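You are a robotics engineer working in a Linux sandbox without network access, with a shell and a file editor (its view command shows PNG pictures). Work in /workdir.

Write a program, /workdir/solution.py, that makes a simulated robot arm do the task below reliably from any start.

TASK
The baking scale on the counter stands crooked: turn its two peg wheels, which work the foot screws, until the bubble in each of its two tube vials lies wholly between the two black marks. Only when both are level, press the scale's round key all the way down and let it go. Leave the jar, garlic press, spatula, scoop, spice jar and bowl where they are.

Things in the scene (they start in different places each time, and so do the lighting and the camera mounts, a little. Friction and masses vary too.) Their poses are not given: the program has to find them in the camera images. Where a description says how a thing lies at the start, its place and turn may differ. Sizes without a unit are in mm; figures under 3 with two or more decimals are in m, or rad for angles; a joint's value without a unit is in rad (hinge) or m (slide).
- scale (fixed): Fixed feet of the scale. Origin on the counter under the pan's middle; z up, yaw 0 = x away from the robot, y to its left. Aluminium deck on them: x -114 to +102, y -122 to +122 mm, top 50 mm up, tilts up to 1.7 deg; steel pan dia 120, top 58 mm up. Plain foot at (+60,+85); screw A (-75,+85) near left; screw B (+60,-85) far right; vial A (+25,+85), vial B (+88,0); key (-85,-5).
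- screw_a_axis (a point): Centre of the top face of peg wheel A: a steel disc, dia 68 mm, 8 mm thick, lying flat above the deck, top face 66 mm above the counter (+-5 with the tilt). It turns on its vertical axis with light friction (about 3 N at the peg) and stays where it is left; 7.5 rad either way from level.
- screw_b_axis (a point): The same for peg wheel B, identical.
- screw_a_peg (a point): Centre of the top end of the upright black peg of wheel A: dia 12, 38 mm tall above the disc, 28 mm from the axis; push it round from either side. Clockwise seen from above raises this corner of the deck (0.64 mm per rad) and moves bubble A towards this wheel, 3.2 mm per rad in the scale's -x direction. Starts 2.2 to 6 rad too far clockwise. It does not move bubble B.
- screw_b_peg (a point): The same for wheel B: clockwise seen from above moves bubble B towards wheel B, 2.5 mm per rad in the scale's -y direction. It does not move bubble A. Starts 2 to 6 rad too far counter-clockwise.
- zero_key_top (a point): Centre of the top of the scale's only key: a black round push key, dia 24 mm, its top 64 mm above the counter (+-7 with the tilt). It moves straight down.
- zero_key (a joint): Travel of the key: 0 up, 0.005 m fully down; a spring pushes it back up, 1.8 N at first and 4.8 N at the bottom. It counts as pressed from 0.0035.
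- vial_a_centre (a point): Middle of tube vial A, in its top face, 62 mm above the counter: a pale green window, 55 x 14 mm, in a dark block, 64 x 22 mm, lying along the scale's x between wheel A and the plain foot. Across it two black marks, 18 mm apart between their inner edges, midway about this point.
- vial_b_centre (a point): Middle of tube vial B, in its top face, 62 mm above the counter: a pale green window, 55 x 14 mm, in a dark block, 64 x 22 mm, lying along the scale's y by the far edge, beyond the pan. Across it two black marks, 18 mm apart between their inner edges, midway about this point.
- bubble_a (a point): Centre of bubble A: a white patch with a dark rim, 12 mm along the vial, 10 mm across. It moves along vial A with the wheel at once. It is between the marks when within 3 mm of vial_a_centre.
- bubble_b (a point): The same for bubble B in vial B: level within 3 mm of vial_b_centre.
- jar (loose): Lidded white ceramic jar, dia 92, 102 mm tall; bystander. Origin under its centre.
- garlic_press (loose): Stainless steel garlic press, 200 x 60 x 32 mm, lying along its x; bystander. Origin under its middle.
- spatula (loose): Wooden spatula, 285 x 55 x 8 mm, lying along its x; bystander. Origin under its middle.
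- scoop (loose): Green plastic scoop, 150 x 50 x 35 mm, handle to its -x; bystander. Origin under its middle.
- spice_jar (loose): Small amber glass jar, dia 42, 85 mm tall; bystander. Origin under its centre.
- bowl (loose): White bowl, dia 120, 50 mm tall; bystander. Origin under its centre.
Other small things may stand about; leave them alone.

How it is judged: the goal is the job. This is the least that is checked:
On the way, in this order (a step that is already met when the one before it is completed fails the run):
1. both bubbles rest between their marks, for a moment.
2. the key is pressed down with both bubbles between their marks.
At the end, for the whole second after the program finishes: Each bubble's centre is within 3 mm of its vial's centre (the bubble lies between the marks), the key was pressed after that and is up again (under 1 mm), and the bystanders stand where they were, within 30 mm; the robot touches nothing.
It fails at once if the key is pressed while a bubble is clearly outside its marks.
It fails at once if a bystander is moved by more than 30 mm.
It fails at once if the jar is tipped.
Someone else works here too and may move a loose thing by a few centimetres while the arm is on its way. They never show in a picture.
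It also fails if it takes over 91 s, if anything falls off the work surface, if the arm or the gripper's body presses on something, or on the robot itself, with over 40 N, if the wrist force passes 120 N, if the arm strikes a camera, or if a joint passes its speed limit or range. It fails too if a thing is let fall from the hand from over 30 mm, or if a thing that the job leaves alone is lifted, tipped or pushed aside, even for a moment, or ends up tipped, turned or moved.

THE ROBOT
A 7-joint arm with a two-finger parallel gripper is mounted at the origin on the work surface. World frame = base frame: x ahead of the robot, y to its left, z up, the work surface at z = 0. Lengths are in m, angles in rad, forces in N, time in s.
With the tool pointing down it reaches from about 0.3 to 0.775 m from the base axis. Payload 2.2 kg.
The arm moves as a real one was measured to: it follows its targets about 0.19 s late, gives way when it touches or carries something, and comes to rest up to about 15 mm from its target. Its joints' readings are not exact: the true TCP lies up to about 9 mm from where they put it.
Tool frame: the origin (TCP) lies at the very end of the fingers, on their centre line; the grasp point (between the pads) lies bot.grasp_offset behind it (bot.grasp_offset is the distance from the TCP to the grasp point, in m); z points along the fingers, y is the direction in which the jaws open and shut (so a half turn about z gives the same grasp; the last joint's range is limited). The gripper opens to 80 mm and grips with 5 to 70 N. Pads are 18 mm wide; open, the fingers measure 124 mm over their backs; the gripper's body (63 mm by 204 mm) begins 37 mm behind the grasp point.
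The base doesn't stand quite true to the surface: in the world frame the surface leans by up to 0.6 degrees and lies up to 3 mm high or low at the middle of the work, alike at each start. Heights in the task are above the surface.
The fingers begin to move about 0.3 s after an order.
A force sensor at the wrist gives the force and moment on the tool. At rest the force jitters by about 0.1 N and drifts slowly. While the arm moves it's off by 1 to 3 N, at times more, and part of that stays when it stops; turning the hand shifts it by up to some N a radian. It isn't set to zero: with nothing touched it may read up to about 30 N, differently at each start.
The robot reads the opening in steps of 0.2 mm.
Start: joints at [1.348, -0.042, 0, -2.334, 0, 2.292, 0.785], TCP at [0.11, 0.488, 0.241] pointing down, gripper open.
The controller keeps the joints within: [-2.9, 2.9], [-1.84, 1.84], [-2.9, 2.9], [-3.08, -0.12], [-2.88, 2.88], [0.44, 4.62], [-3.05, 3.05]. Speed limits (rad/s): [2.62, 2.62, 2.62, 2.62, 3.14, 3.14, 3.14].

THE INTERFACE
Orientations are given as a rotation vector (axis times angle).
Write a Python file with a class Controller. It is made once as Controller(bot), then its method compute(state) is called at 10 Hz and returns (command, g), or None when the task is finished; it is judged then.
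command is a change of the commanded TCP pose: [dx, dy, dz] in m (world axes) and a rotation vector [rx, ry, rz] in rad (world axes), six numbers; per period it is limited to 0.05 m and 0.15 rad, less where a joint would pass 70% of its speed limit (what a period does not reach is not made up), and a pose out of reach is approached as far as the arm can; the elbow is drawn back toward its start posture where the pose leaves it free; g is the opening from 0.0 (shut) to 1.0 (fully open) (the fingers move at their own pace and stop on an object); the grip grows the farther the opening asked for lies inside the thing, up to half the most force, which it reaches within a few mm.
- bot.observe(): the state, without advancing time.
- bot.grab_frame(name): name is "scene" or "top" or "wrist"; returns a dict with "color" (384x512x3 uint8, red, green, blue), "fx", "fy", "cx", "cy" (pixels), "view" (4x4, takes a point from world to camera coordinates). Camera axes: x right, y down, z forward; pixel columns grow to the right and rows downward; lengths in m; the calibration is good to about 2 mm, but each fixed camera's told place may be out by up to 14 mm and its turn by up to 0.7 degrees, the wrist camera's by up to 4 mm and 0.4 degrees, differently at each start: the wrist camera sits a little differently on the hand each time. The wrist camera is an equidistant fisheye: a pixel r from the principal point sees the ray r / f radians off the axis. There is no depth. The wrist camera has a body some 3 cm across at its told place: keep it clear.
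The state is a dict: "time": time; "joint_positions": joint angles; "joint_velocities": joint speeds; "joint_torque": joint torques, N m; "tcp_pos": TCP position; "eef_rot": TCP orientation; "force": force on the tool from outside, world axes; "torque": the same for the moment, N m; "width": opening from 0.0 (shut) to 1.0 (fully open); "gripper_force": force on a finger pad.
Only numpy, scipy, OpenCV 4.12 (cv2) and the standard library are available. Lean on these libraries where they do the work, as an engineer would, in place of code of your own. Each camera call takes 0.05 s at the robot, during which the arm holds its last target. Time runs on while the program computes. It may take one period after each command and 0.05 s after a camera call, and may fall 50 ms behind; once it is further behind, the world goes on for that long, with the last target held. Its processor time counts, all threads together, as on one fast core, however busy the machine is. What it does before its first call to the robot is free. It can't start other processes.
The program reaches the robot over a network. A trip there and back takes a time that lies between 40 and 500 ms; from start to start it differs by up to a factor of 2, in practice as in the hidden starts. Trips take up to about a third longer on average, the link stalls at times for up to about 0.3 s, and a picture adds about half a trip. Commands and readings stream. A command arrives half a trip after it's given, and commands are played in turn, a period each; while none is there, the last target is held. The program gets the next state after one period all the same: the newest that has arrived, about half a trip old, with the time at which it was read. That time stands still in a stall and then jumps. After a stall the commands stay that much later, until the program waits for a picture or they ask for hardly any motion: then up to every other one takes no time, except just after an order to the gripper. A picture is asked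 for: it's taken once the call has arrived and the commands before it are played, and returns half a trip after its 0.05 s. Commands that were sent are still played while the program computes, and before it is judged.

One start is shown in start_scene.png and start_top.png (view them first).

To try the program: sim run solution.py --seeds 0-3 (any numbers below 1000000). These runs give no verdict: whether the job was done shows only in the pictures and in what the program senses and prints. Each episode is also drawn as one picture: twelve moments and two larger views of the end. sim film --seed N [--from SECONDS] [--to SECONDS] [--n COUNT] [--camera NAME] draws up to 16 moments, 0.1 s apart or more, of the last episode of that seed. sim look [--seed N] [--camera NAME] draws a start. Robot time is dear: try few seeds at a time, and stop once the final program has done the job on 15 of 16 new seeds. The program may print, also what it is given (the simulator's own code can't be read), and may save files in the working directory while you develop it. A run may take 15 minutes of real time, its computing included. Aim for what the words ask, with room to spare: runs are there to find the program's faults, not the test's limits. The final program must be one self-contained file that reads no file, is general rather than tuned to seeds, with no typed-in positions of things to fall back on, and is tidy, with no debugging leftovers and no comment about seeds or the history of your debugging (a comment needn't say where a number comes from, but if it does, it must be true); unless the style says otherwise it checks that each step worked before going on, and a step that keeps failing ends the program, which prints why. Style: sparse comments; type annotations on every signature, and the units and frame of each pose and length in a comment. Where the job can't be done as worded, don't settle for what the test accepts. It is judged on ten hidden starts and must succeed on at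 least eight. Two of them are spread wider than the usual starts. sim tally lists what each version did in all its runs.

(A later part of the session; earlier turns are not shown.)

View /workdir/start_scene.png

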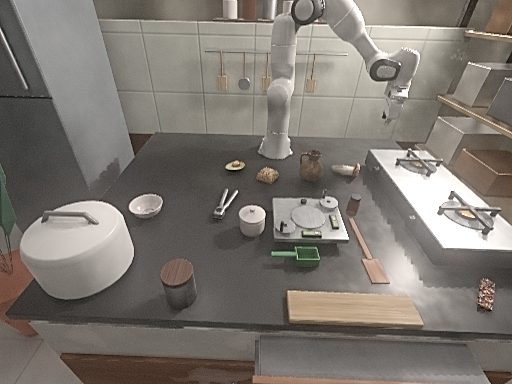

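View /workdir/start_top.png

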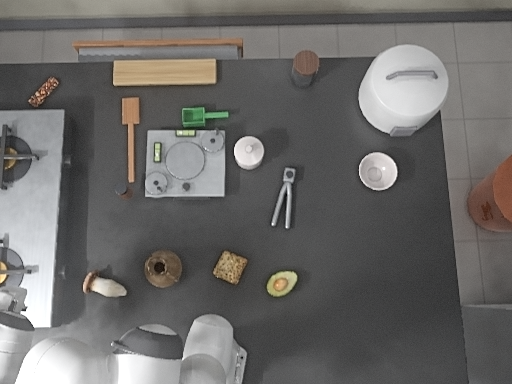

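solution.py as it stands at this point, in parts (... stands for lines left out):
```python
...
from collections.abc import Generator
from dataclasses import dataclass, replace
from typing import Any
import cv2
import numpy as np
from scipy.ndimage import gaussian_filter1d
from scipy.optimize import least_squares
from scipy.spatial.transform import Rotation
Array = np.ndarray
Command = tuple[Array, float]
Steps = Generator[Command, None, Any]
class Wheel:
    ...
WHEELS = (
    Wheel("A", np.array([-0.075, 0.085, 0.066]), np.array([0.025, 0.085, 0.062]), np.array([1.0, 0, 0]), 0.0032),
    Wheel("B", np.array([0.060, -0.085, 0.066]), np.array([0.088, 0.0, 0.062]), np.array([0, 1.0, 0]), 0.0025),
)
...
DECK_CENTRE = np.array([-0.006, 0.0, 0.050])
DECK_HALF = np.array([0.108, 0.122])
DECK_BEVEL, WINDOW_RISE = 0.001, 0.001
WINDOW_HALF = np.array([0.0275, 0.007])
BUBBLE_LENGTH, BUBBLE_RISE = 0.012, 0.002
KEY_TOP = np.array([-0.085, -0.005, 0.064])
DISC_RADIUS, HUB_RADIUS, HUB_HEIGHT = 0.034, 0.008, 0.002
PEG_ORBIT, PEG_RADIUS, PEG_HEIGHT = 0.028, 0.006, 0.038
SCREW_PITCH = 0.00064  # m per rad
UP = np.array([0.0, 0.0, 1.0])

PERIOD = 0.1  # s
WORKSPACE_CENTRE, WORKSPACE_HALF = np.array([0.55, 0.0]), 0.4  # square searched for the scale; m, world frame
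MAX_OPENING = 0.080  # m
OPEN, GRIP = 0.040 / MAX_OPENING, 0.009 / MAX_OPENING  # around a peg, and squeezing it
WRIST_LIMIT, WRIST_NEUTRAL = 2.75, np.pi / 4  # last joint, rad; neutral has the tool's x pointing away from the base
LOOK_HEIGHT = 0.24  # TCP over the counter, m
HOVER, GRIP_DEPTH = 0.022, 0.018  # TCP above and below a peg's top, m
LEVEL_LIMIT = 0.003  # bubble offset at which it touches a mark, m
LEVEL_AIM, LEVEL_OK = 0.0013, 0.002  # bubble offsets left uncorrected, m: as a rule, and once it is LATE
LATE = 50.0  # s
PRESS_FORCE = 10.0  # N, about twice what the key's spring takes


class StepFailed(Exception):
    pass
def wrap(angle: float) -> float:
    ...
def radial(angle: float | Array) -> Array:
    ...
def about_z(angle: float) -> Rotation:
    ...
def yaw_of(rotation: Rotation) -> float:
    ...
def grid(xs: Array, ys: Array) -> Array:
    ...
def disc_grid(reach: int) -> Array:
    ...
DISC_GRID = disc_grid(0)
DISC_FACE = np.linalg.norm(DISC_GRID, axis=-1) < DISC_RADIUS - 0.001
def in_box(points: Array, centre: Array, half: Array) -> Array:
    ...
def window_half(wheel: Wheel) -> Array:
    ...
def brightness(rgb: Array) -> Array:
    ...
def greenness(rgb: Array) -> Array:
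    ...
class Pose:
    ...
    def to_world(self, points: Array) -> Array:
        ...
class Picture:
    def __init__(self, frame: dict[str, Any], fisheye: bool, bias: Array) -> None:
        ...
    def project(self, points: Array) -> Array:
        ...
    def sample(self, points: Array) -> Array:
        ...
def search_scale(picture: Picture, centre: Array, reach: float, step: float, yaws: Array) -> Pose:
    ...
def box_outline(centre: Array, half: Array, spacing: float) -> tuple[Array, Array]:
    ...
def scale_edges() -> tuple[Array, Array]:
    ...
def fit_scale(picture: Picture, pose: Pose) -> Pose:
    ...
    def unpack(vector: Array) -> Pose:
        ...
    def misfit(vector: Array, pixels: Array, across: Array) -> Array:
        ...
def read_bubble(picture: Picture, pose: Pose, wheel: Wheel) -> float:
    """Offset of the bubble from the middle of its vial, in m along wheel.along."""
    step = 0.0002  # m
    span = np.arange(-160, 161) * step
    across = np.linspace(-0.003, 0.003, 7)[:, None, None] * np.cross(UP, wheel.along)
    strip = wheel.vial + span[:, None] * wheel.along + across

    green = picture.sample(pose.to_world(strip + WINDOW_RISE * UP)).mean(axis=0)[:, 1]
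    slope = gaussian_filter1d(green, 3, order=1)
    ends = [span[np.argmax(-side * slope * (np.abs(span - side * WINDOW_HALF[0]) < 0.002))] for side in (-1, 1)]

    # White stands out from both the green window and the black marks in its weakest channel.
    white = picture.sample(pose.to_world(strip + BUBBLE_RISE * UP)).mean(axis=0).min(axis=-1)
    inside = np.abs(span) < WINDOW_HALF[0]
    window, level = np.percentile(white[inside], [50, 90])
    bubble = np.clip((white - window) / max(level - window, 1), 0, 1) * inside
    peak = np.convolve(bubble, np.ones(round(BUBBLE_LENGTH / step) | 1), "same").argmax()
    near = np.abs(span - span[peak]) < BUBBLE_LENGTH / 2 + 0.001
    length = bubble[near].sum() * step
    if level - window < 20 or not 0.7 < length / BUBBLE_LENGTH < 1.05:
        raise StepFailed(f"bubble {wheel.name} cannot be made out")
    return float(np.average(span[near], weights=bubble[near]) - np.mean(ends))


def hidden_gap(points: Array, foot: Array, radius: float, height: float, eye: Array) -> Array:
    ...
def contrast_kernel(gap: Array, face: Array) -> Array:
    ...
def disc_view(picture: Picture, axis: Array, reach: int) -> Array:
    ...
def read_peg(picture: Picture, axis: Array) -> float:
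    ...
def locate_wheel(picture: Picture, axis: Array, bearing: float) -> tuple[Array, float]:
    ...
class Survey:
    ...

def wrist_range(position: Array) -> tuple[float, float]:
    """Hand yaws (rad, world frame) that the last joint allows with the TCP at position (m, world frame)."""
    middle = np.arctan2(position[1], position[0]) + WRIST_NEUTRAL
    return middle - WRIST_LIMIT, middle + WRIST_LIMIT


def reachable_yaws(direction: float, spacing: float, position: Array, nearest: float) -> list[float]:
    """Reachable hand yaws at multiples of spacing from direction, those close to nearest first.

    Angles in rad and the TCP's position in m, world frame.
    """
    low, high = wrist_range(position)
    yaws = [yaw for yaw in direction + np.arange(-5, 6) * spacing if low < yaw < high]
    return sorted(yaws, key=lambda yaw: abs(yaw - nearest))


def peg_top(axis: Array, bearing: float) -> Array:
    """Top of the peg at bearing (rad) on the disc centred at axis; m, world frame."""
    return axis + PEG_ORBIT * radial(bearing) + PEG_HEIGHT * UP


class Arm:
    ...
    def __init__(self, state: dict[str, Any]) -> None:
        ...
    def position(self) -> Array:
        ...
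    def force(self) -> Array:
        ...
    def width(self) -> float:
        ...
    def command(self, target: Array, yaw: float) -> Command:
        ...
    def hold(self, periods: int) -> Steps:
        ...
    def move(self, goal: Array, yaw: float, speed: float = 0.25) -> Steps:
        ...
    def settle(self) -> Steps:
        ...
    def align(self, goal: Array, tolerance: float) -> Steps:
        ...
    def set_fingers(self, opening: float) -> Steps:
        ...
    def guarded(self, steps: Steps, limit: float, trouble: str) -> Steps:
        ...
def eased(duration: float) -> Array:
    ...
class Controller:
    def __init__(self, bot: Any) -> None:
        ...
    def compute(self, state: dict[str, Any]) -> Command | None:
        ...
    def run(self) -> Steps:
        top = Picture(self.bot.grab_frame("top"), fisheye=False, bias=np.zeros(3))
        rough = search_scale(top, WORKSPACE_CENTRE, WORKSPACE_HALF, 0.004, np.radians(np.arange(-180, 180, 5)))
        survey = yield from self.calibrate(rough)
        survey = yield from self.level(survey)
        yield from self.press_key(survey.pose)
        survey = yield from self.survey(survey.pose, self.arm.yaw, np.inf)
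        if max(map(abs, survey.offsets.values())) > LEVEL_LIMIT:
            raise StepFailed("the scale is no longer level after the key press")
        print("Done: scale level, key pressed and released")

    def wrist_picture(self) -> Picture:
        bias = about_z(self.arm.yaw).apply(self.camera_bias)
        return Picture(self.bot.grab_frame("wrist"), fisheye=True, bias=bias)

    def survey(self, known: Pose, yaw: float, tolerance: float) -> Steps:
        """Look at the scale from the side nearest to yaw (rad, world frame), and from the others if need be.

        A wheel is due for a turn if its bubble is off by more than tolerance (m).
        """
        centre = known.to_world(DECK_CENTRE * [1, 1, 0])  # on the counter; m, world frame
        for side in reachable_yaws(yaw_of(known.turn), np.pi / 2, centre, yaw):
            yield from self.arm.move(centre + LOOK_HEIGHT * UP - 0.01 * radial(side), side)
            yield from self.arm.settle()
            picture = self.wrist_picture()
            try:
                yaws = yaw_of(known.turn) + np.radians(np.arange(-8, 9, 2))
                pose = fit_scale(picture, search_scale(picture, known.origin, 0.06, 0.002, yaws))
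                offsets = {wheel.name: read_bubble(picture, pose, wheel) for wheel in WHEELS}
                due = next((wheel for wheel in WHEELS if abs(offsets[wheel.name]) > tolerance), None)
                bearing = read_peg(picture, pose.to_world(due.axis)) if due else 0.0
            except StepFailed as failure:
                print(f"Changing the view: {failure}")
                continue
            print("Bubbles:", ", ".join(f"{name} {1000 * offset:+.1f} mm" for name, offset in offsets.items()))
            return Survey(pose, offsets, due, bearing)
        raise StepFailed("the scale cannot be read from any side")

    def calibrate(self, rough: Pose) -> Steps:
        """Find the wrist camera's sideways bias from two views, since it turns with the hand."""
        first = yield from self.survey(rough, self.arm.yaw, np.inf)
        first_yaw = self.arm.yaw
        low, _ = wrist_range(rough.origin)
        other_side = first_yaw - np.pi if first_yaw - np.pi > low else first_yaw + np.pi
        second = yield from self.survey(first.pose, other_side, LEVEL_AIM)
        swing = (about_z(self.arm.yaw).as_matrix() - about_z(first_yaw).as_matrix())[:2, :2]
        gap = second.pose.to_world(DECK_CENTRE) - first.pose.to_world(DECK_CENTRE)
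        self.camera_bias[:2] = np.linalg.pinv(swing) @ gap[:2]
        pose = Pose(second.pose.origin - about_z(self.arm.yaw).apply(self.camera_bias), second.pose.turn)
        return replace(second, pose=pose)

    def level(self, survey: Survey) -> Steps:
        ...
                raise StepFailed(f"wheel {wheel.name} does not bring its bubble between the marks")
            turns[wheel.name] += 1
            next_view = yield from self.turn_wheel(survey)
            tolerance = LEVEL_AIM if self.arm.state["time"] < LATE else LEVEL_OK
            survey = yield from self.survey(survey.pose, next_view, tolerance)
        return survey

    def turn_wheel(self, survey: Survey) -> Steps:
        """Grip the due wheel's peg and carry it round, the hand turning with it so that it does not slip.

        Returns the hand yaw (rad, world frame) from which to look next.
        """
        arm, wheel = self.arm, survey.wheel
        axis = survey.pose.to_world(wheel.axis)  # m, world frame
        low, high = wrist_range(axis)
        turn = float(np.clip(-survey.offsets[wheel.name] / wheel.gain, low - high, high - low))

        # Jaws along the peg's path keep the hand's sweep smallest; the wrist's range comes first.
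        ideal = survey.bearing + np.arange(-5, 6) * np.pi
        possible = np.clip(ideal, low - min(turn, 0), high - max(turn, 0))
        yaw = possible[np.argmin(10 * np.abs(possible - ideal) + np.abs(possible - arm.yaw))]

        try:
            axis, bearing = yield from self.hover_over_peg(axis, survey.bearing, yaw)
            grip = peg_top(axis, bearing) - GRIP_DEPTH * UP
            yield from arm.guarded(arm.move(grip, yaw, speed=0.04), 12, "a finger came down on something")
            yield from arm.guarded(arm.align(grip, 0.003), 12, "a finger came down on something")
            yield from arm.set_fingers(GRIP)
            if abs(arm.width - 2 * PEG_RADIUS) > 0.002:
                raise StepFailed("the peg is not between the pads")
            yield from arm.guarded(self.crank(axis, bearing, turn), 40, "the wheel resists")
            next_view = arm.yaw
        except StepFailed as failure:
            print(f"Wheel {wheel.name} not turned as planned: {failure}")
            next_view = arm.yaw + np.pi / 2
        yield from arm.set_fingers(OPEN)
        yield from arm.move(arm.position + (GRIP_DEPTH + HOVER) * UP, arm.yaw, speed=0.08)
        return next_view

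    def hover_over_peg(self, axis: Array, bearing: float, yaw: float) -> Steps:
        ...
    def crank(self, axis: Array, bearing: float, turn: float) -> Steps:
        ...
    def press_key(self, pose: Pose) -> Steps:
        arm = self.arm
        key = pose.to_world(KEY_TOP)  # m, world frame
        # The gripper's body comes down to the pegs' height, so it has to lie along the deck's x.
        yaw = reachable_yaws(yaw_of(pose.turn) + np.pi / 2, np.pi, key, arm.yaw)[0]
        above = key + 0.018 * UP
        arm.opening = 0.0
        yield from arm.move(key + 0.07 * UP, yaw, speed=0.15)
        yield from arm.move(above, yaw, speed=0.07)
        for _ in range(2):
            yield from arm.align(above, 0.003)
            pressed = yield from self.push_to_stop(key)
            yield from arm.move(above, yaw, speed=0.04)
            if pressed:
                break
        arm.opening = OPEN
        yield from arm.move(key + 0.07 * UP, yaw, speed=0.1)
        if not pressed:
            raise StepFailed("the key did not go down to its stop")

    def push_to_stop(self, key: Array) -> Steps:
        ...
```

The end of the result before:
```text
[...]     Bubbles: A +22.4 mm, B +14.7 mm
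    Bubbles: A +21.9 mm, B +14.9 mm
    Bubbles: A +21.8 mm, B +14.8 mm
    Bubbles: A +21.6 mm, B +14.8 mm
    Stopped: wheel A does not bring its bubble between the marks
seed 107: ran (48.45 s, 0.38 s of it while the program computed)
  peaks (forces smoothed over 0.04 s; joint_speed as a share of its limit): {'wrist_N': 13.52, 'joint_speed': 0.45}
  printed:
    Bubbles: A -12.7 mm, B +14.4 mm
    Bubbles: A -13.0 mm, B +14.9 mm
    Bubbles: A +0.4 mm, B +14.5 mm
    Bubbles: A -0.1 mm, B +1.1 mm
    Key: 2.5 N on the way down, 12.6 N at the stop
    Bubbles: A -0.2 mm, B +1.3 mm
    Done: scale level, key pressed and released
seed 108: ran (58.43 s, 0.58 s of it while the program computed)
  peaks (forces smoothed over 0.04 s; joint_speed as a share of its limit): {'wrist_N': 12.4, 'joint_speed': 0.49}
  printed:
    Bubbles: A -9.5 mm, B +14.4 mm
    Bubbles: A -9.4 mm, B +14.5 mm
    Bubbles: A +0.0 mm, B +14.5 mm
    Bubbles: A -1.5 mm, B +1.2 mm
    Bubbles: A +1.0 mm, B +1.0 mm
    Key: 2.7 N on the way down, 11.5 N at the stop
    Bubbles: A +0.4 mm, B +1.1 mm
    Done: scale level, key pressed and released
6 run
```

```bash
cd /workdir; sim film --seed 106 --camera wrist --from 3.5 --to 7.2 --n 2;  sim film --seed 105 --camera wrist --from 3.5 --to 7.2 --n 2; ls -t pics | head -2; grep 106 o1.txt
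```

```text
picture: /workdir/pics/part_0_106.png
picture: /workdir/pics/part_1_105.png
part_1_105.png
part_0_106.png
seed 106: ran (82.27 s, 0.52 s of it while the program computed)
seed 106 drawn, picture: /workdir/pics/film_29_106.png
```

View /workdir/pics/part_0_106.png

View /workdir/pics/part_1_105.png

View /workdir/pics/film_29_106.png

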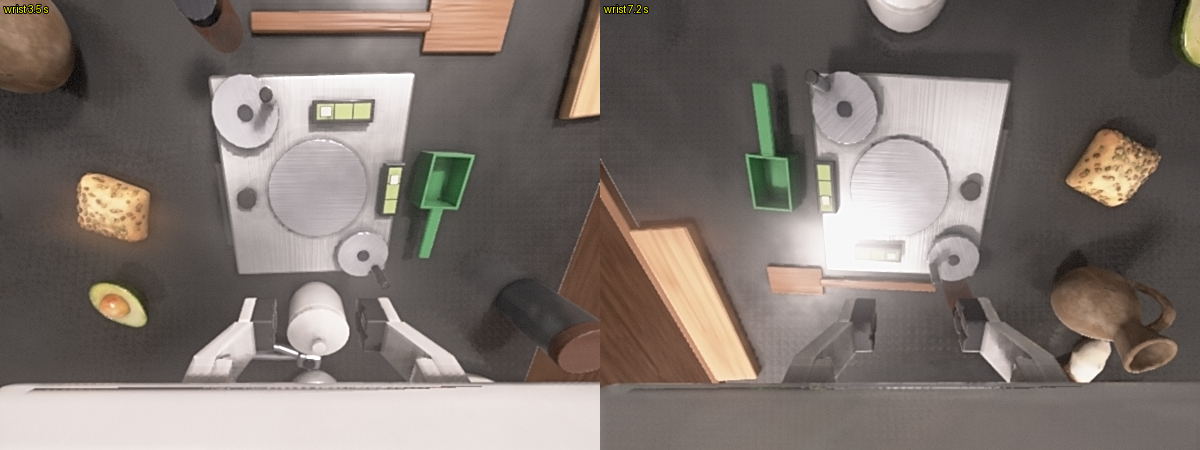

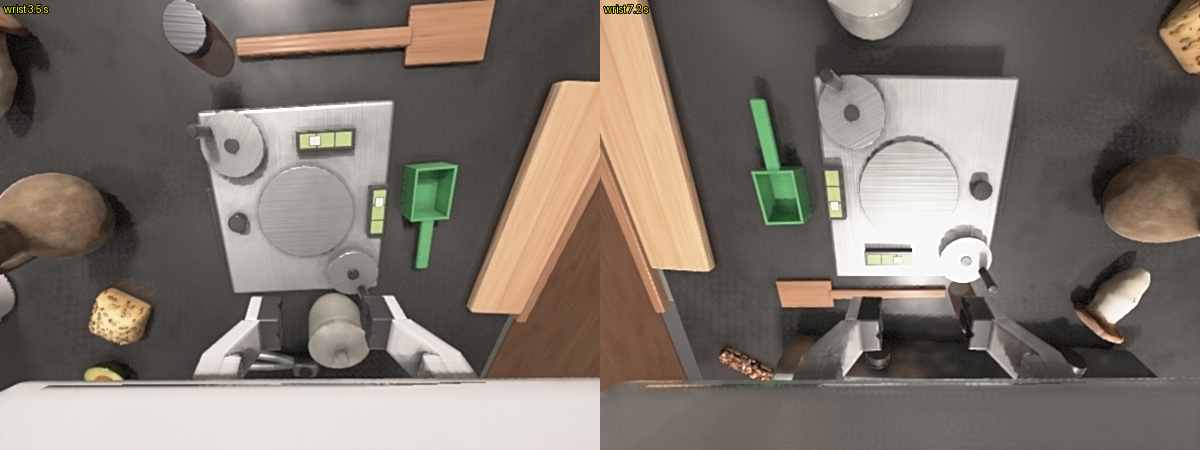

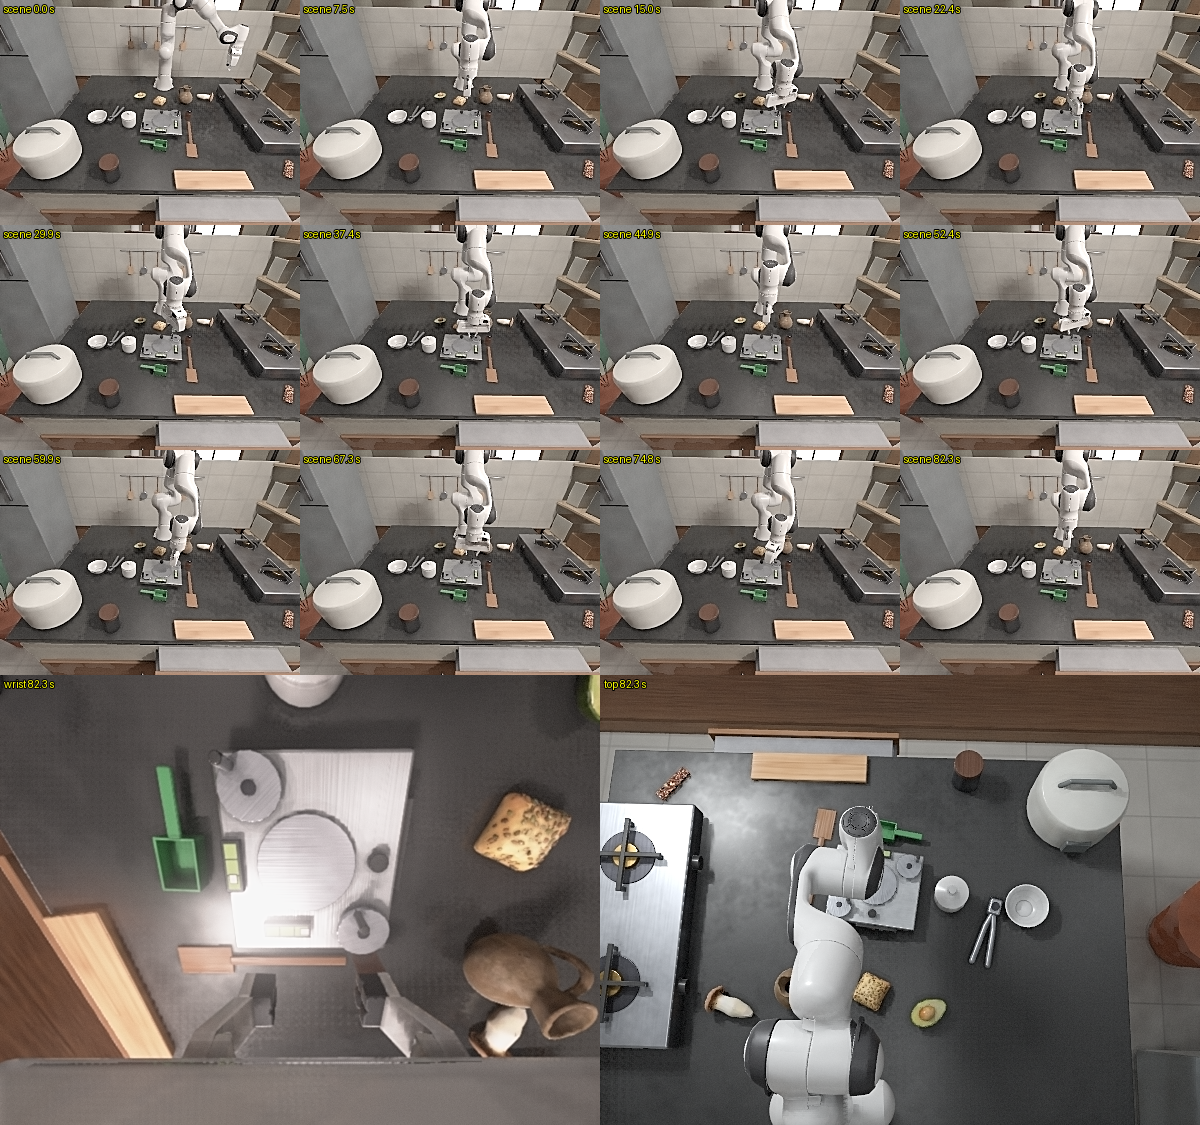

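```bash
cd /workdir; cat > t4.py <<'E'
from solution import *
import pickle,glob
R=[]
for f in sorted(glob.glob('d/r_*')):
    for d,o,rv in pickle.load(open(f,'rb'))['pics']:
        if d['eye'][2]<0.29: continue
        p=Picture.__new__(Picture); p.__dict__.update(d); p.rgb=np.float32(p.rgb)
        q=fit_scale(p,search_scale(p,o,0.06,0.002,yaw_of(Rotation.from_rotvec(rv))+np.radians(np.arange(-8,9,2))))
        for w in WHEELS:
            span=np.arange(-160,161)*0.0002
            strip=w.vial+span[:,None]*w.along+np.linspace(-0.003,0.003,7)[:,None,None]*np.cross(UP,w.along)
            rgb=p.sample(q.to_world(strip+WINDOW_RISE*UP)).mean(0); g=rgb[:,1]; ins=abs(span)<.0275
            fr=max(g[(span*s>.0275)].min() for s in (-1,1))/np.median(g[ins])
            R.append((round(float(fr),2),round(float(np.median(greenness(rgb)[ins])),3),round(float(np.median(g[ins]))),f,w.name,round(read_bubble(p,q,w)*1e3,1)))
R.sort()
for r in R[:3]+R[20:80:15]+R[-16:]: print(r)
E
python3 t4.py; python3 -c "
import cv2,numpy as np
a=cv2.imread('pics/part_1_105.png'); print(a[259,860:916:2,1]); print(a[259,860:916:2,0]); a=cv2.imread('pics/part_0_106.png'); print(a[256,850:910:2,1]);print(a[256,850:910:2,0])"
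```

```text
(0.27, 0.17, 195, 'd/r_7596.pk', 'B', 11.3)
(0.27, 0.172, 209, 'd/r_7598.pk', 'A', -13.8)
(0.28, 0.17, 212, 'd/r_7598.pk', 'B', 8.2)
(0.34, 0.171, 195, 'd/r_12439.pk', 'B', 13.5)
(0.37, 0.165, 189, 'd/r_7598.pk', 'B', 9.1)
(0.39, 0.164, 186, 'd/r_12436.pk', 'B', 0.4)
(0.44, 0.161, 188, 'd/r_7597.pk', 'B', 11.9)
(0.63, 0.145, 170, 'd/r_12439.pk', 'A', -9.3)
(0.64, 0.141, 194, 'd/r_7597.pk', 'B', 12.0)
(0.66, 0.117, 187, 'd/r_12436.pk', 'A', -8.5)
(0.68, 0.117, 186, 'd/r_12436.pk', 'A', -0.1)
(0.68, 0.124, 216, 'd/r_7598.pk', 'A', -0.8)
(0.68, 0.128, 190, 'd/r_7596.pk', 'A', -8.0)
(0.68, 0.141, 170, 'd/r_12439.pk', 'A', 0.1)
(0.7, 0.119, 183, 'd/r_7600.pk', 'A', -12.7)
(0.71, 0.123, 189, 'd/r_7596.pk', 'A', 0.7)
(0.71, 0.139, 169, 'd/r_12439.pk', 'A', -0.2)
(0.71, 0.145, 173, 'd/r_12437.pk', 'A', -0.3)
(0.73, 0.135, 198, 'd/r_7597.pk', 'B', 0.3)
(0.74, 0.105, 186, 'd/r_7600.pk', 'A', 0.2)
(0.74, 0.146, 175, 'd/r_12437.pk', 'A', -0.3)
(0.75, 0.128, 201, 'd/r_7597.pk', 'A', 0.3)
(0.8, 0.123, 200, 'd/r_5414.pk', 'B', 10.9)
[247 249 234 162 225 235 232 233 234 238 214 229 239 238 238 238 227 251
 250 249 250 234 241 243 242 242 243 248]
[247 248 229 146 190 187 183 185 188 193 170 188 199 201 201 203 200 238
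 245 244 242 217 220 221 225 234 241 248]
[247 247 248 243 245 245 245 245 244 244 236 243 242 242 240 240 241 231
 232 246 245 245 244 225 214 188 236 235 245 240]
[247 247 247 242 242 240 239 238 237 237 228 235 232 231 229 228 229 220
 224 242 242 242 239 215 205 184 235 235 245 239]
```

```bash
cd /workdir; python3 - <<'E'
s=open('solution.py').read()
def rep(a,b):
    global s
    assert s.count(a)==1,(a,s.count(a)); s=s.replace(a,b)
rep('''    slope = gaussian_filter1d(green, 3, order=1)
''','''    inside = np.abs(span) < WINDOW_HALF[0]
    block = max(green[side * span > WINDOW_HALF[0]].min() for side in (-1, 1))
    if block > 0.6 * np.median(green[inside]):
        raise StepFailed(f"vial {wheel.name} is washed out by glare")
    slope = gaussian_filter1d(green, 3, order=1)
''')
rep('''.min(axis=-1)
    inside = np.abs(span) < WINDOW_HALF[0]
''','''.min(axis=-1)
''')
rep("LOOK_HEIGHT = 0.24  # TCP over the counter, m\n","""LOOK_HEIGHT = 0.24  # TCP over the counter, m
# Hand yaws for looking at the scale, best first; rad, deck frame. The first puts the camera over both vials.
VIEWS = np.pi / 4 * np.array([1, 2, 0, 3, -1, 4, -2])
""")
a=s.index("def reachable_yaws"); b=s.index("def peg_top")
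s=s[:a]+'''def reachable_yaws(pose: Pose, yaws: Array) -> Array:
    """Those of the hand yaws (rad, deck frame) that the wrist can take over the scale, in the world frame."""
    low, high = wrist_range(pose.origin)
    yaws = low + (yaws + yaw_of(pose.turn) - low) % (2 * np.pi)
    return yaws[yaws < high]


'''+s[b:]
rep("self.survey(survey.pose, self.arm.yaw, np.inf)","self.survey(survey.pose, VIEWS, np.inf)")
rep('''    def survey(self, known: Pose, yaw: float, tolerance: float) -> Steps:
        """Look at the scale from the side nearest to yaw (rad, world frame), and from the others if need be.
''','''    def survey(self, known: Pose, views: Array, tolerance: float) -> Steps:
        """Look at the scale from one of views (hand yaws; rad, deck frame) after another until it can be read.
''')
rep("reachable_yaws(yaw_of(known.turn), np.pi / 2, centre, yaw)","reachable_yaws(known, views)")
a=s.index("        first = yield from self.survey(rough"); b=s.index("    def turn_wheel")
s=s[:a]+'''        first = yield from self.survey(rough, VIEWS, LEVEL_AIM)
        first_yaw = self.arm.yaw
        views = first_yaw - yaw_of(first.pose.turn) + np.pi / 4 * np.array([-3, -2, 2, 3, 4])
        second = yield from self.survey(first.pose, views, np.inf)
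        swing = (about_z(self.arm.yaw).as_matrix() - about_z(first_yaw).as_matrix())[:2, :2]
        gap = second.pose.to_world(DECK_CENTRE) - first.pose.to_world(DECK_CENTRE)
        self.camera_bias[:2] = np.linalg.solve(swing, gap[:2])
        pose = Pose(first.pose.origin - about_z(first_yaw).apply(self.camera_bias), first.pose.turn)
        return replace(first, pose=pose)

    def level(self, survey: Survey) -> Steps:
        turns = {wheel.name: 0 for wheel in WHEELS}
        while survey.wheel:
            wheel = survey.wheel
            if turns[wheel.name] == 3:
                raise StepFailed(f"wheel {wheel.name} does not bring its bubble between the marks")
            turns[wheel.name] += 1
            turned = yield from self.turn_wheel(survey)
            views = VIEWS if turned else np.roll(VIEWS, -turns[wheel.name])
            tolerance = LEVEL_AIM if self.arm.state["time"] < LATE else LEVEL_OK
            survey = yield from self.survey(survey.pose, views, tolerance)
        return survey

'''+s[b:]
rep("Returns the hand yaw (rad, world frame) from which to look next.","Returns whether the turn was carried out.")
rep("            next_view = arm.yaw\n","            turned = True\n")
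rep("            next_view = arm.yaw + np.pi / 2\n","            turned = False\n")
rep("return next_view","return turned")
rep('40, "the wheel resists"','25, "the wheel resists"')
rep("yaw = reachable_yaws(yaw_of(pose.turn) + np.pi / 2, np.pi, key, arm.yaw)[0]","yaw = reachable_yaws(pose, np.array([np.pi / 2, -np.pi / 2]))[0]")
open('solution.py','w').write(s)
E
python3 -m pyflakes solution.py; awk 'length>120' solution.py; python3 -c "
from solution import *
for y in (-.8,0,.8): print(reachable_yaws(Pose(np.array([.55,.1,0]),about_z(y)),VIEWS).round(2))" && sim run solution.py --seeds 105,106,108 | grep -v drawn
```

```text
[-0.01  0.77 -0.8   1.56 -1.59  2.34]
[ 0.79  1.57  0.    2.36 -0.79  3.14 -1.57]
[ 1.59  2.37  0.8   3.16  0.01 -0.77]
seed 105: ran (60.47 s, 0.42 s of it while the program computed)
  peaks (forces smoothed over 0.04 s; joint_speed as a share of its limit): {'wrist_N': 13.05, 'joint_speed': 0.49}
  printed:
    Bubbles: A -11.5 mm, B +13.3 mm
    Changing the view: vial A is washed out by glare
    Changing the view: vial A is washed out by glare
    Bubbles: A -11.4 mm, B +13.0 mm
    Bubbles: A -0.0 mm, B +13.2 mm
    Bubbles: A +0.0 mm, B +0.4 mm
    Key: 2.5 N on the way down, 12.3 N at the stop
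    Bubbles: A -0.0 mm, B +0.0 mm
    Done: scale level, key pressed and released
seed 106: ran (62.22 s, 0.28 s of it while the program computed)
  peaks (forces smoothed over 0.04 s; joint_speed as a share of its limit): {'wrist_N': 13.08, 'joint_speed': 0.48}
  printed:
    Bubbles: A -18.5 mm, B +13.9 mm
    Changing the view: vial A is washed out by glare
    Changing the view: vial A is washed out by glare
    Bubbles: A -18.2 mm, B +13.9 mm
    Bubbles: A -0.8 mm, B +13.8 mm
    Bubbles: A -0.8 mm, B +0.1 mm
    Key: 2.1 N on the way down, 11.9 N at the stop
    Bubbles: A -0.9 mm, B +0.3 mm
    Done: scale level, key pressed and released
seed 108: ran (57.03 s, 0.26 s of it while the program computed)
  peaks (forces smoothed over 0.04 s; joint_speed as a share of its limit): {'wrist_N': 12.95, 'joint_speed': 0.53}
  printed:
    Bubbles: A -9.6 mm, B +14.4 mm
    Changing the view: vial A is washed out by glare
    Bubbles: A -9.4 mm, B +14.3 mm
    Bubbles: A +0.1 mm, B +14.4 mm
    Bubbles: A +0.0 mm, B +1.0 mm
    Key: 2.7 N on the way down, 12.2 N at the stop
    Bubbles: A +0.1 mm, B +1.0 mm
    Done: scale level, key pressed and released
3 run
```

```bash
cd /workdir; sim run solution.py --seeds 200-207 > o2.txt; grep -v -e drawn -e printed o2.txt | sed 's/(forces.*limit)//'
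```

```text
seed 200: ran (58.91 s, 0.37 s of it while the program computed)
  peaks : {'wrist_N': 13.35, 'joint_speed': 0.49}
    Bubbles: A -13.6 mm, B +9.8 mm
    Changing the view: vial A is washed out by glare
    Changing the view: vial A is washed out by glare
    Bubbles: A -13.6 mm, B +9.7 mm
    Bubbles: A -0.0 mm, B +9.8 mm
    Bubbles: A -0.0 mm, B +0.1 mm
    Key: 2.0 N on the way down, 12.4 N at the stop
    Bubbles: A +0.0 mm, B +0.2 mm
    Done: scale level, key pressed and released
seed 201: ran (58.41 s, 0.33 s of it while the program computed)
  peaks : {'wrist_N': 14.81, 'joint_speed': 0.5}
    Changing the view: vial A is washed out by glare
    Bubbles: A -14.9 mm, B +10.0 mm
    Changing the view: vial A is washed out by glare
    Changing the view: vial A is washed out by glare
    Bubbles: A -14.9 mm, B +10.1 mm
    Bubbles: A -0.4 mm, B +10.1 mm
    Bubbles: A -0.4 mm, B +0.2 mm
    Key: 2.7 N on the way down, 13.3 N at the stop
    Bubbles: A -0.3 mm, B +0.2 mm
    Done: scale level, key pressed and released
seed 202: ran (52.91 s, 0.44 s of it while the program computed)
  peaks : {'wrist_N': 13.39, 'joint_speed': 0.47}
    Bubbles: A -10.3 mm, B +11.1 mm
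    Bubbles: A -10.6 mm, B +11.5 mm
    Bubbles: A -0.1 mm, B +10.9 mm
    Bubbles: A -0.1 mm, B +0.3 mm
    Key: 2.7 N on the way down, 12.1 N at the stop
    Bubbles: A +0.1 mm, B +0.2 mm
    Done: scale level, key pressed and released
seed 203: ran (56.09 s, 0.33 s of it while the program computed)
  peaks : {'wrist_N': 13.16, 'joint_speed': 0.5}
    Bubbles: A -10.6 mm, B +6.8 mm
    Changing the view: vial A is washed out by glare
    Changing the view: vial A is washed out by glare
    Bubbles: A -10.5 mm, B +6.8 mm
    Bubbles: A +0.1 mm, B +6.6 mm
    Bubbles: A -0.0 mm, B +0.5 mm
    Key: 2.3 N on the way down, 12.5 N at the stop
    Bubbles: A +0.0 mm, B +0.2 mm
    Done: scale level, key pressed and released
seed 204: ran (52.28 s, 0.28 s of it while the program computed)
  peaks : {'wrist_N': 14.38, 'joint_speed': 0.49}
    Bubbles: A -6.9 mm, B +13.3 mm
    Bubbles: A -7.1 mm, B +13.7 mm
    Bubbles: A +0.2 mm, B +13.2 mm
    Bubbles: A +0.0 mm, B +0.3 mm
    Key: 2.4 N on the way down, 13.7 N at the stop
    Bubbles: A +0.2 mm, B +0.3 mm
    Done: scale level, key pressed and released
seed 205: ran (50.53 s, 0.28 s of it while the program computed)
  peaks : {'wrist_N': 13.63, 'joint_speed': 0.47}
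    Bubbles: A -12.1 mm, B +9.0 mm
    Changing the view: vial A is washed out by glare
    Bubbles: A -11.9 mm, B +9.2 mm
    Bubbles: A +0.1 mm, B +8.9 mm
    Bubbles: A +0.0 mm, B +0.4 mm
    Key: 2.3 N on the way down, 12.1 N at the stop
    Bubbles: A +0.0 mm, B +0.3 mm
    Done: scale level, key pressed and released
seed 206: ran (60.13 s, 0.43 s of it while the program computed)
  peaks : {'wrist_N': 13.79, 'joint_speed': 0.48}
    Bubbles: A -17.6 mm, B +14.1 mm
    Changing the view: vial A is washed out by glare
    Bubbles: A -17.4 mm, B +14.1 mm
    Bubbles: A -0.2 mm, B +14.1 mm
    Changing the view: vial A is washed out by glare
    Bubbles: A -0.2 mm, B +0.6 mm
    Key: 2.1 N on the way down, 12.6 N at the stop
    Bubbles: A -0.3 mm, B +0.6 mm
    Done: scale level, key pressed and released
seed 207: ran (53.63 s, 0.27 s of it while the program computed)
  peaks : {'wrist_N': 12.98, 'joint_speed': 0.47}
    Bubbles: A -16.6 mm, B +10.4 mm
    Bubbles: A -16.9 mm, B +10.9 mm
    Bubbles: A -0.3 mm, B +10.6 mm
    Bubbles: A -0.3 mm, B +0.1 mm
    Key: 2.9 N on the way down, 12.2 N at the stop
    Bubbles: A -0.2 mm, B +0.2 mm
    Done: scale level, key pressed and released
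8 run
```

```bash
cd /workdir; sim run solution.py --seeds 208-215 > o3.txt; grep -v -e drawn -e printed o3.txt | sed 's/(forces.*limit)//'; python3 - <<'E'
import cv2,glob,numpy as np
fs=[sorted(glob.glob(f'pics/film_*_{s}.png'))[-1] for s in range(200,216)]
im=[cv2.imread(f) for f in fs]
w=[cv2.resize(i[690:1000,110:490],(494,403),interpolation=cv2.INTER_CUBIC) for i in im]
cv2.imwrite('m.png',np.vstack([np.hstack(w[k*4:k*4+4]) for k in range(4)]))
p=[cv2.resize(np.hstack([i[65:195,60:260],i[515:645,960:1160]]),None,fx=1.3,fy=1.3) for i in im]
cv2.imwrite('m2.png',np.vstack([np.hstack(p[k*4:k*4+4]) for k in range(4)]))
E
```

View /workdir/m.png

View /workdir/m2.png

```text
seed 208: ran (51.95 s, 0.19 s of it while the program computed)
  peaks : {'wrist_N': 13.42, 'joint_speed': 0.51}
    Bubbles: A -18.0 mm, B +7.3 mm
    Changing the view: vial A is washed out by glare
    Bubbles: A -17.9 mm, B +7.5 mm
    Bubbles: A -0.6 mm, B +7.4 mm
    Bubbles: A -0.6 mm, B +0.1 mm
    Key: 2.5 N on the way down, 11.8 N at the stop
    Bubbles: A -0.7 mm, B +0.0 mm
    Done: scale level, key pressed and released
seed 209: ran (51.77 s, 0.32 s of it while the program computed)
  peaks : {'wrist_N': 12.08, 'joint_speed': 0.48}
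    Bubbles: A -8.3 mm, B +7.9 mm
    Bubbles: A -8.5 mm, B +8.1 mm
    Bubbles: A -0.0 mm, B +7.8 mm
    Bubbles: A +0.0 mm, B +0.0 mm
    Key: 2.9 N on the way down, 11.7 N at the stop
    Bubbles: A +0.1 mm, B -0.0 mm
    Done: scale level, key pressed and released
seed 210: ran (47.48 s, 0.45 s of it while the program computed)
  peaks : {'wrist_N': 13.14, 'joint_speed': 0.48}
    Bubbles: A -6.9 mm, B +9.7 mm
    Bubbles: A -6.9 mm, B +10.0 mm
    Bubbles: A +0.1 mm, B +9.7 mm
    Bubbles: A +0.0 mm, B +0.1 mm
    Key: 2.5 N on the way down, 12.0 N at the stop
    Bubbles: A +0.1 mm, B +0.1 mm
    Done: scale level, key pressed and released
seed 211: ran (50.33 s, 0.42 s of it while the program computed)
  peaks : {'wrist_N': 12.55, 'joint_speed': 0.51}
    Bubbles: A -10.6 mm, B +5.4 mm
    Changing the view: vial A is washed out by glare
    Changing the view: vial A is washed out by glare
    Bubbles: A -10.6 mm, B +5.4 mm
    Bubbles: A +0.1 mm, B +5.5 mm
    Bubbles: A +0.2 mm, B +0.3 mm
    Key: 2.4 N on the way down, 12.1 N at the stop
    Bubbles: A +0.3 mm, B +0.3 mm
    Done: scale level, key pressed and released
seed 212: ran (61.03 s, 0.64 s of it while the program computed)
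  peaks : {'wrist_N': 12.49, 'joint_speed': 0.51}
    Bubbles: A -8.7 mm, B +13.9 mm
    Changing the view: vial A is washed out by glare
    Changing the view: vial A is washed out by glare
    Bubbles: A -8.7 mm, B +14.0 mm
    Bubbles: A -0.2 mm, B +13.9 mm
    Bubbles: A +0.0 mm, B +0.6 mm
    Key: 2.5 N on the way down, 11.8 N at the stop
    Bubbles: A -0.0 mm, B +0.6 mm
    Done: scale level, key pressed and released
seed 213: ran (56.34 s, 0.6 s of it while the program computed)
  peaks : {'wrist_N': 12.86, 'joint_speed': 0.48}
    Bubbles: A -11.5 mm, B +6.9 mm
    Changing the view: vial A is washed out by glare
    Changing the view: vial A is washed out by glare
    Bubbles: A -11.4 mm, B +7.1 mm
    Changing the view: the peg cannot be made out
    Bubbles: A +0.2 mm, B +6.9 mm
    Bubbles: A +0.1 mm, B +0.4 mm
    Key: 2.8 N on the way down, 11.5 N at the stop
    Bubbles: A +0.2 mm, B +0.2 mm
    Done: scale level, key pressed and released
seed 214: ran (47.73 s, 0.41 s of it while the program computed)
  peaks : {'wrist_N': 13.11, 'joint_speed': 0.49}
    Bubbles: A -12.4 mm, B +7.0 mm
    Bubbles: A -12.4 mm, B +7.1 mm
    Bubbles: A -0.0 mm, B +7.1 mm
    Bubbles: A -0.2 mm, B +0.0 mm
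    Key: 2.3 N on the way down, 11.7 N at the stop
    Bubbles: A -0.1 mm, B +0.0 mm
    Done: scale level, key pressed and released
seed 215: ran (62.99 s, 0.53 s of it while the program computed)
  peaks : {'wrist_N': 12.84, 'joint_speed': 0.48}
    Bubbles: A -13.0 mm, B +14.5 mm
    Changing the view: vial A is washed out by glare
    Changing the view: vial A is washed out by glare
    Bubbles: A -12.9 mm, B +14.6 mm
    Bubbles: A -0.0 mm, B +14.6 mm
    Bubbles: A -0.0 mm, B +0.9 mm
    Key: 2.4 N on the way down, 11.8 N at the stop
    Bubbles: A +0.1 mm, B +0.9 mm
    Done: scale level, key pressed and released
8 run
```

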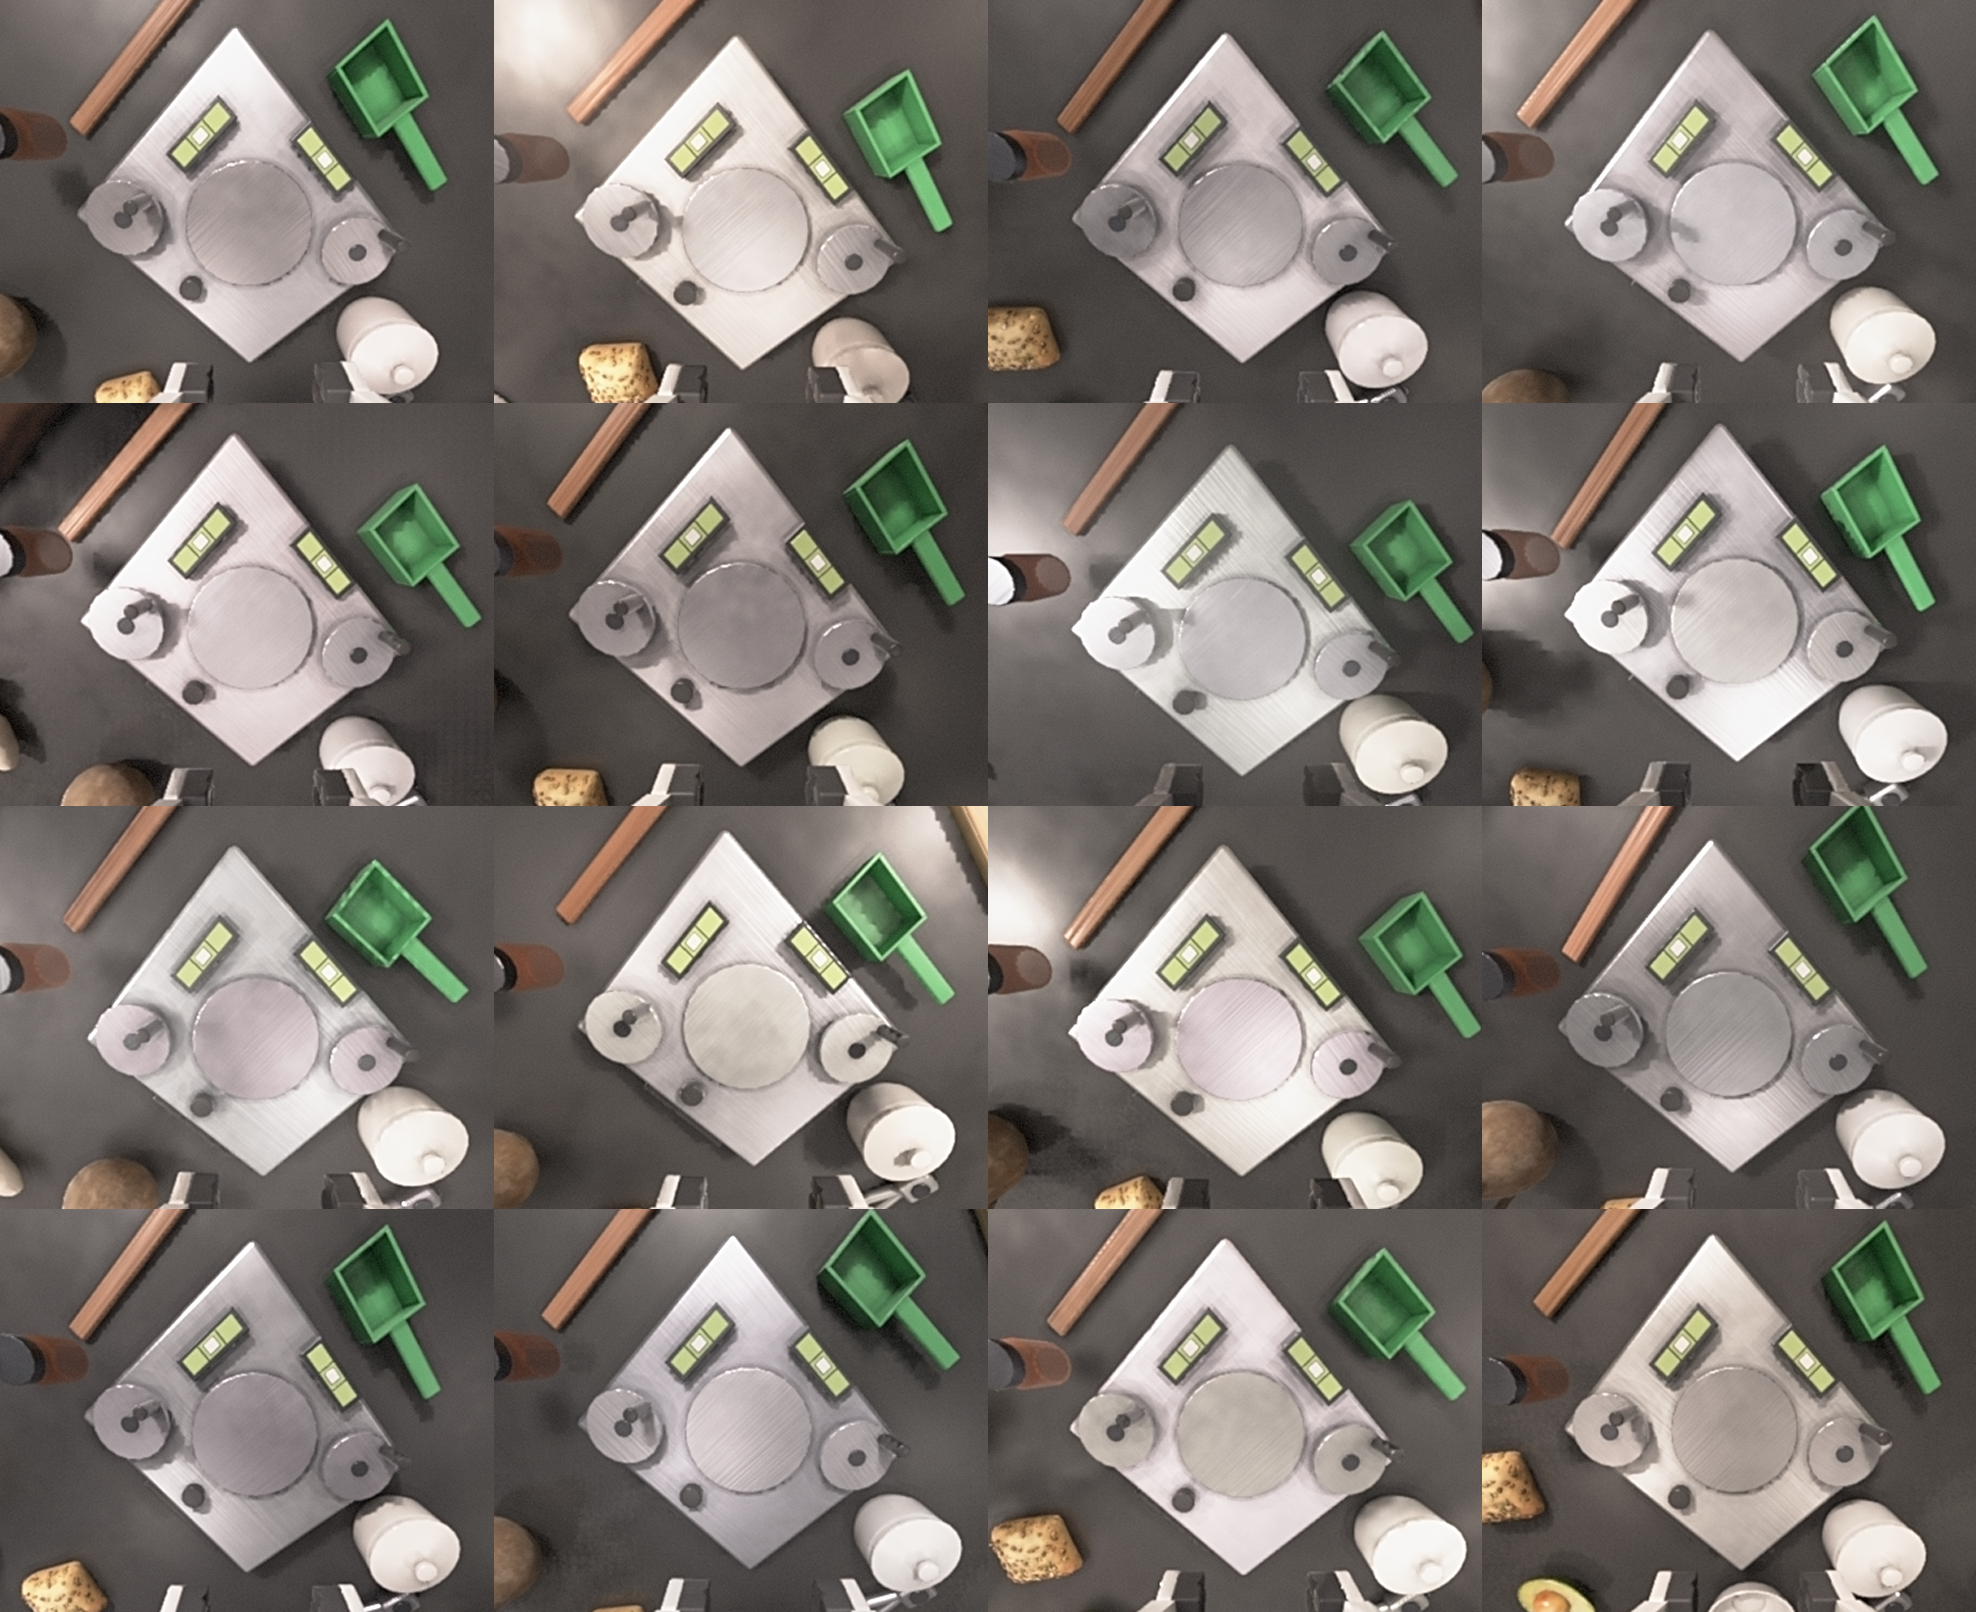

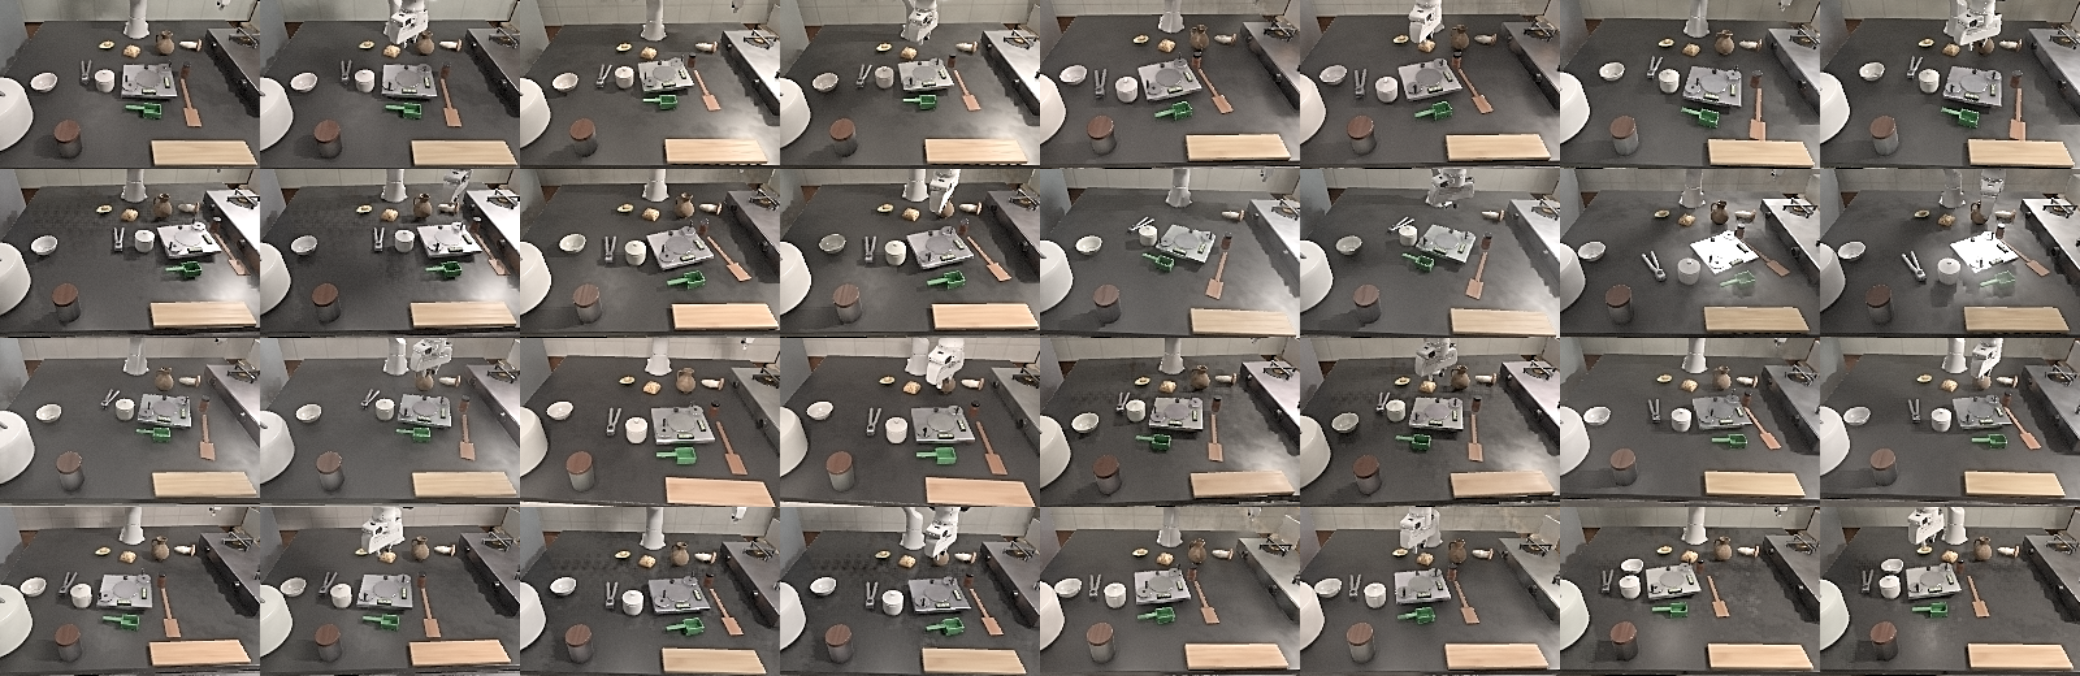

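```bash
cd /workdir; sim tally; grep -nE "LOG|DBG|seed|pickle|open\(" solution.py; wc -l solution.py
```

```text
version 1, probe0.py: 2 runs, on seeds 0-1; peak wrist force 0 N, highest fall 0 mm, largest shift of a thing to be left alone 0 mm
version 2, probe1.py: 3 runs, on seeds 0-2; peak wrist force 1 N, highest fall 0 mm, largest shift of a thing to be left alone 0 mm
version 3, dev.py: 6 runs, on seeds 0-5; peak wrist force 16 N, highest fall 0 mm, largest shift of a thing to be left alone 0 mm
version 4, dev.py: 4 runs, on seeds 11-12,21,23; peak wrist force 14 N, highest fall 0 mm, largest shift of a thing to be left alone 0 mm
version 5, solution.py: 4 runs, on seeds 12,100-102; peak wrist force 1 N, highest fall 0 mm, largest shift of a thing to be left alone 0 mm
version 6, solution.py: 10 runs, on seeds 12,100-108; peak wrist force 28 N, highest fall 0 mm, largest shift of a thing to be left alone 0 mm
version 7, solution.py as it stands: 19 runs, on seeds 105-106,108,200-215; peak wrist force 15 N, highest fall 0 mm, largest shift of a thing to be left alone 0 mm
611 solution.py
```

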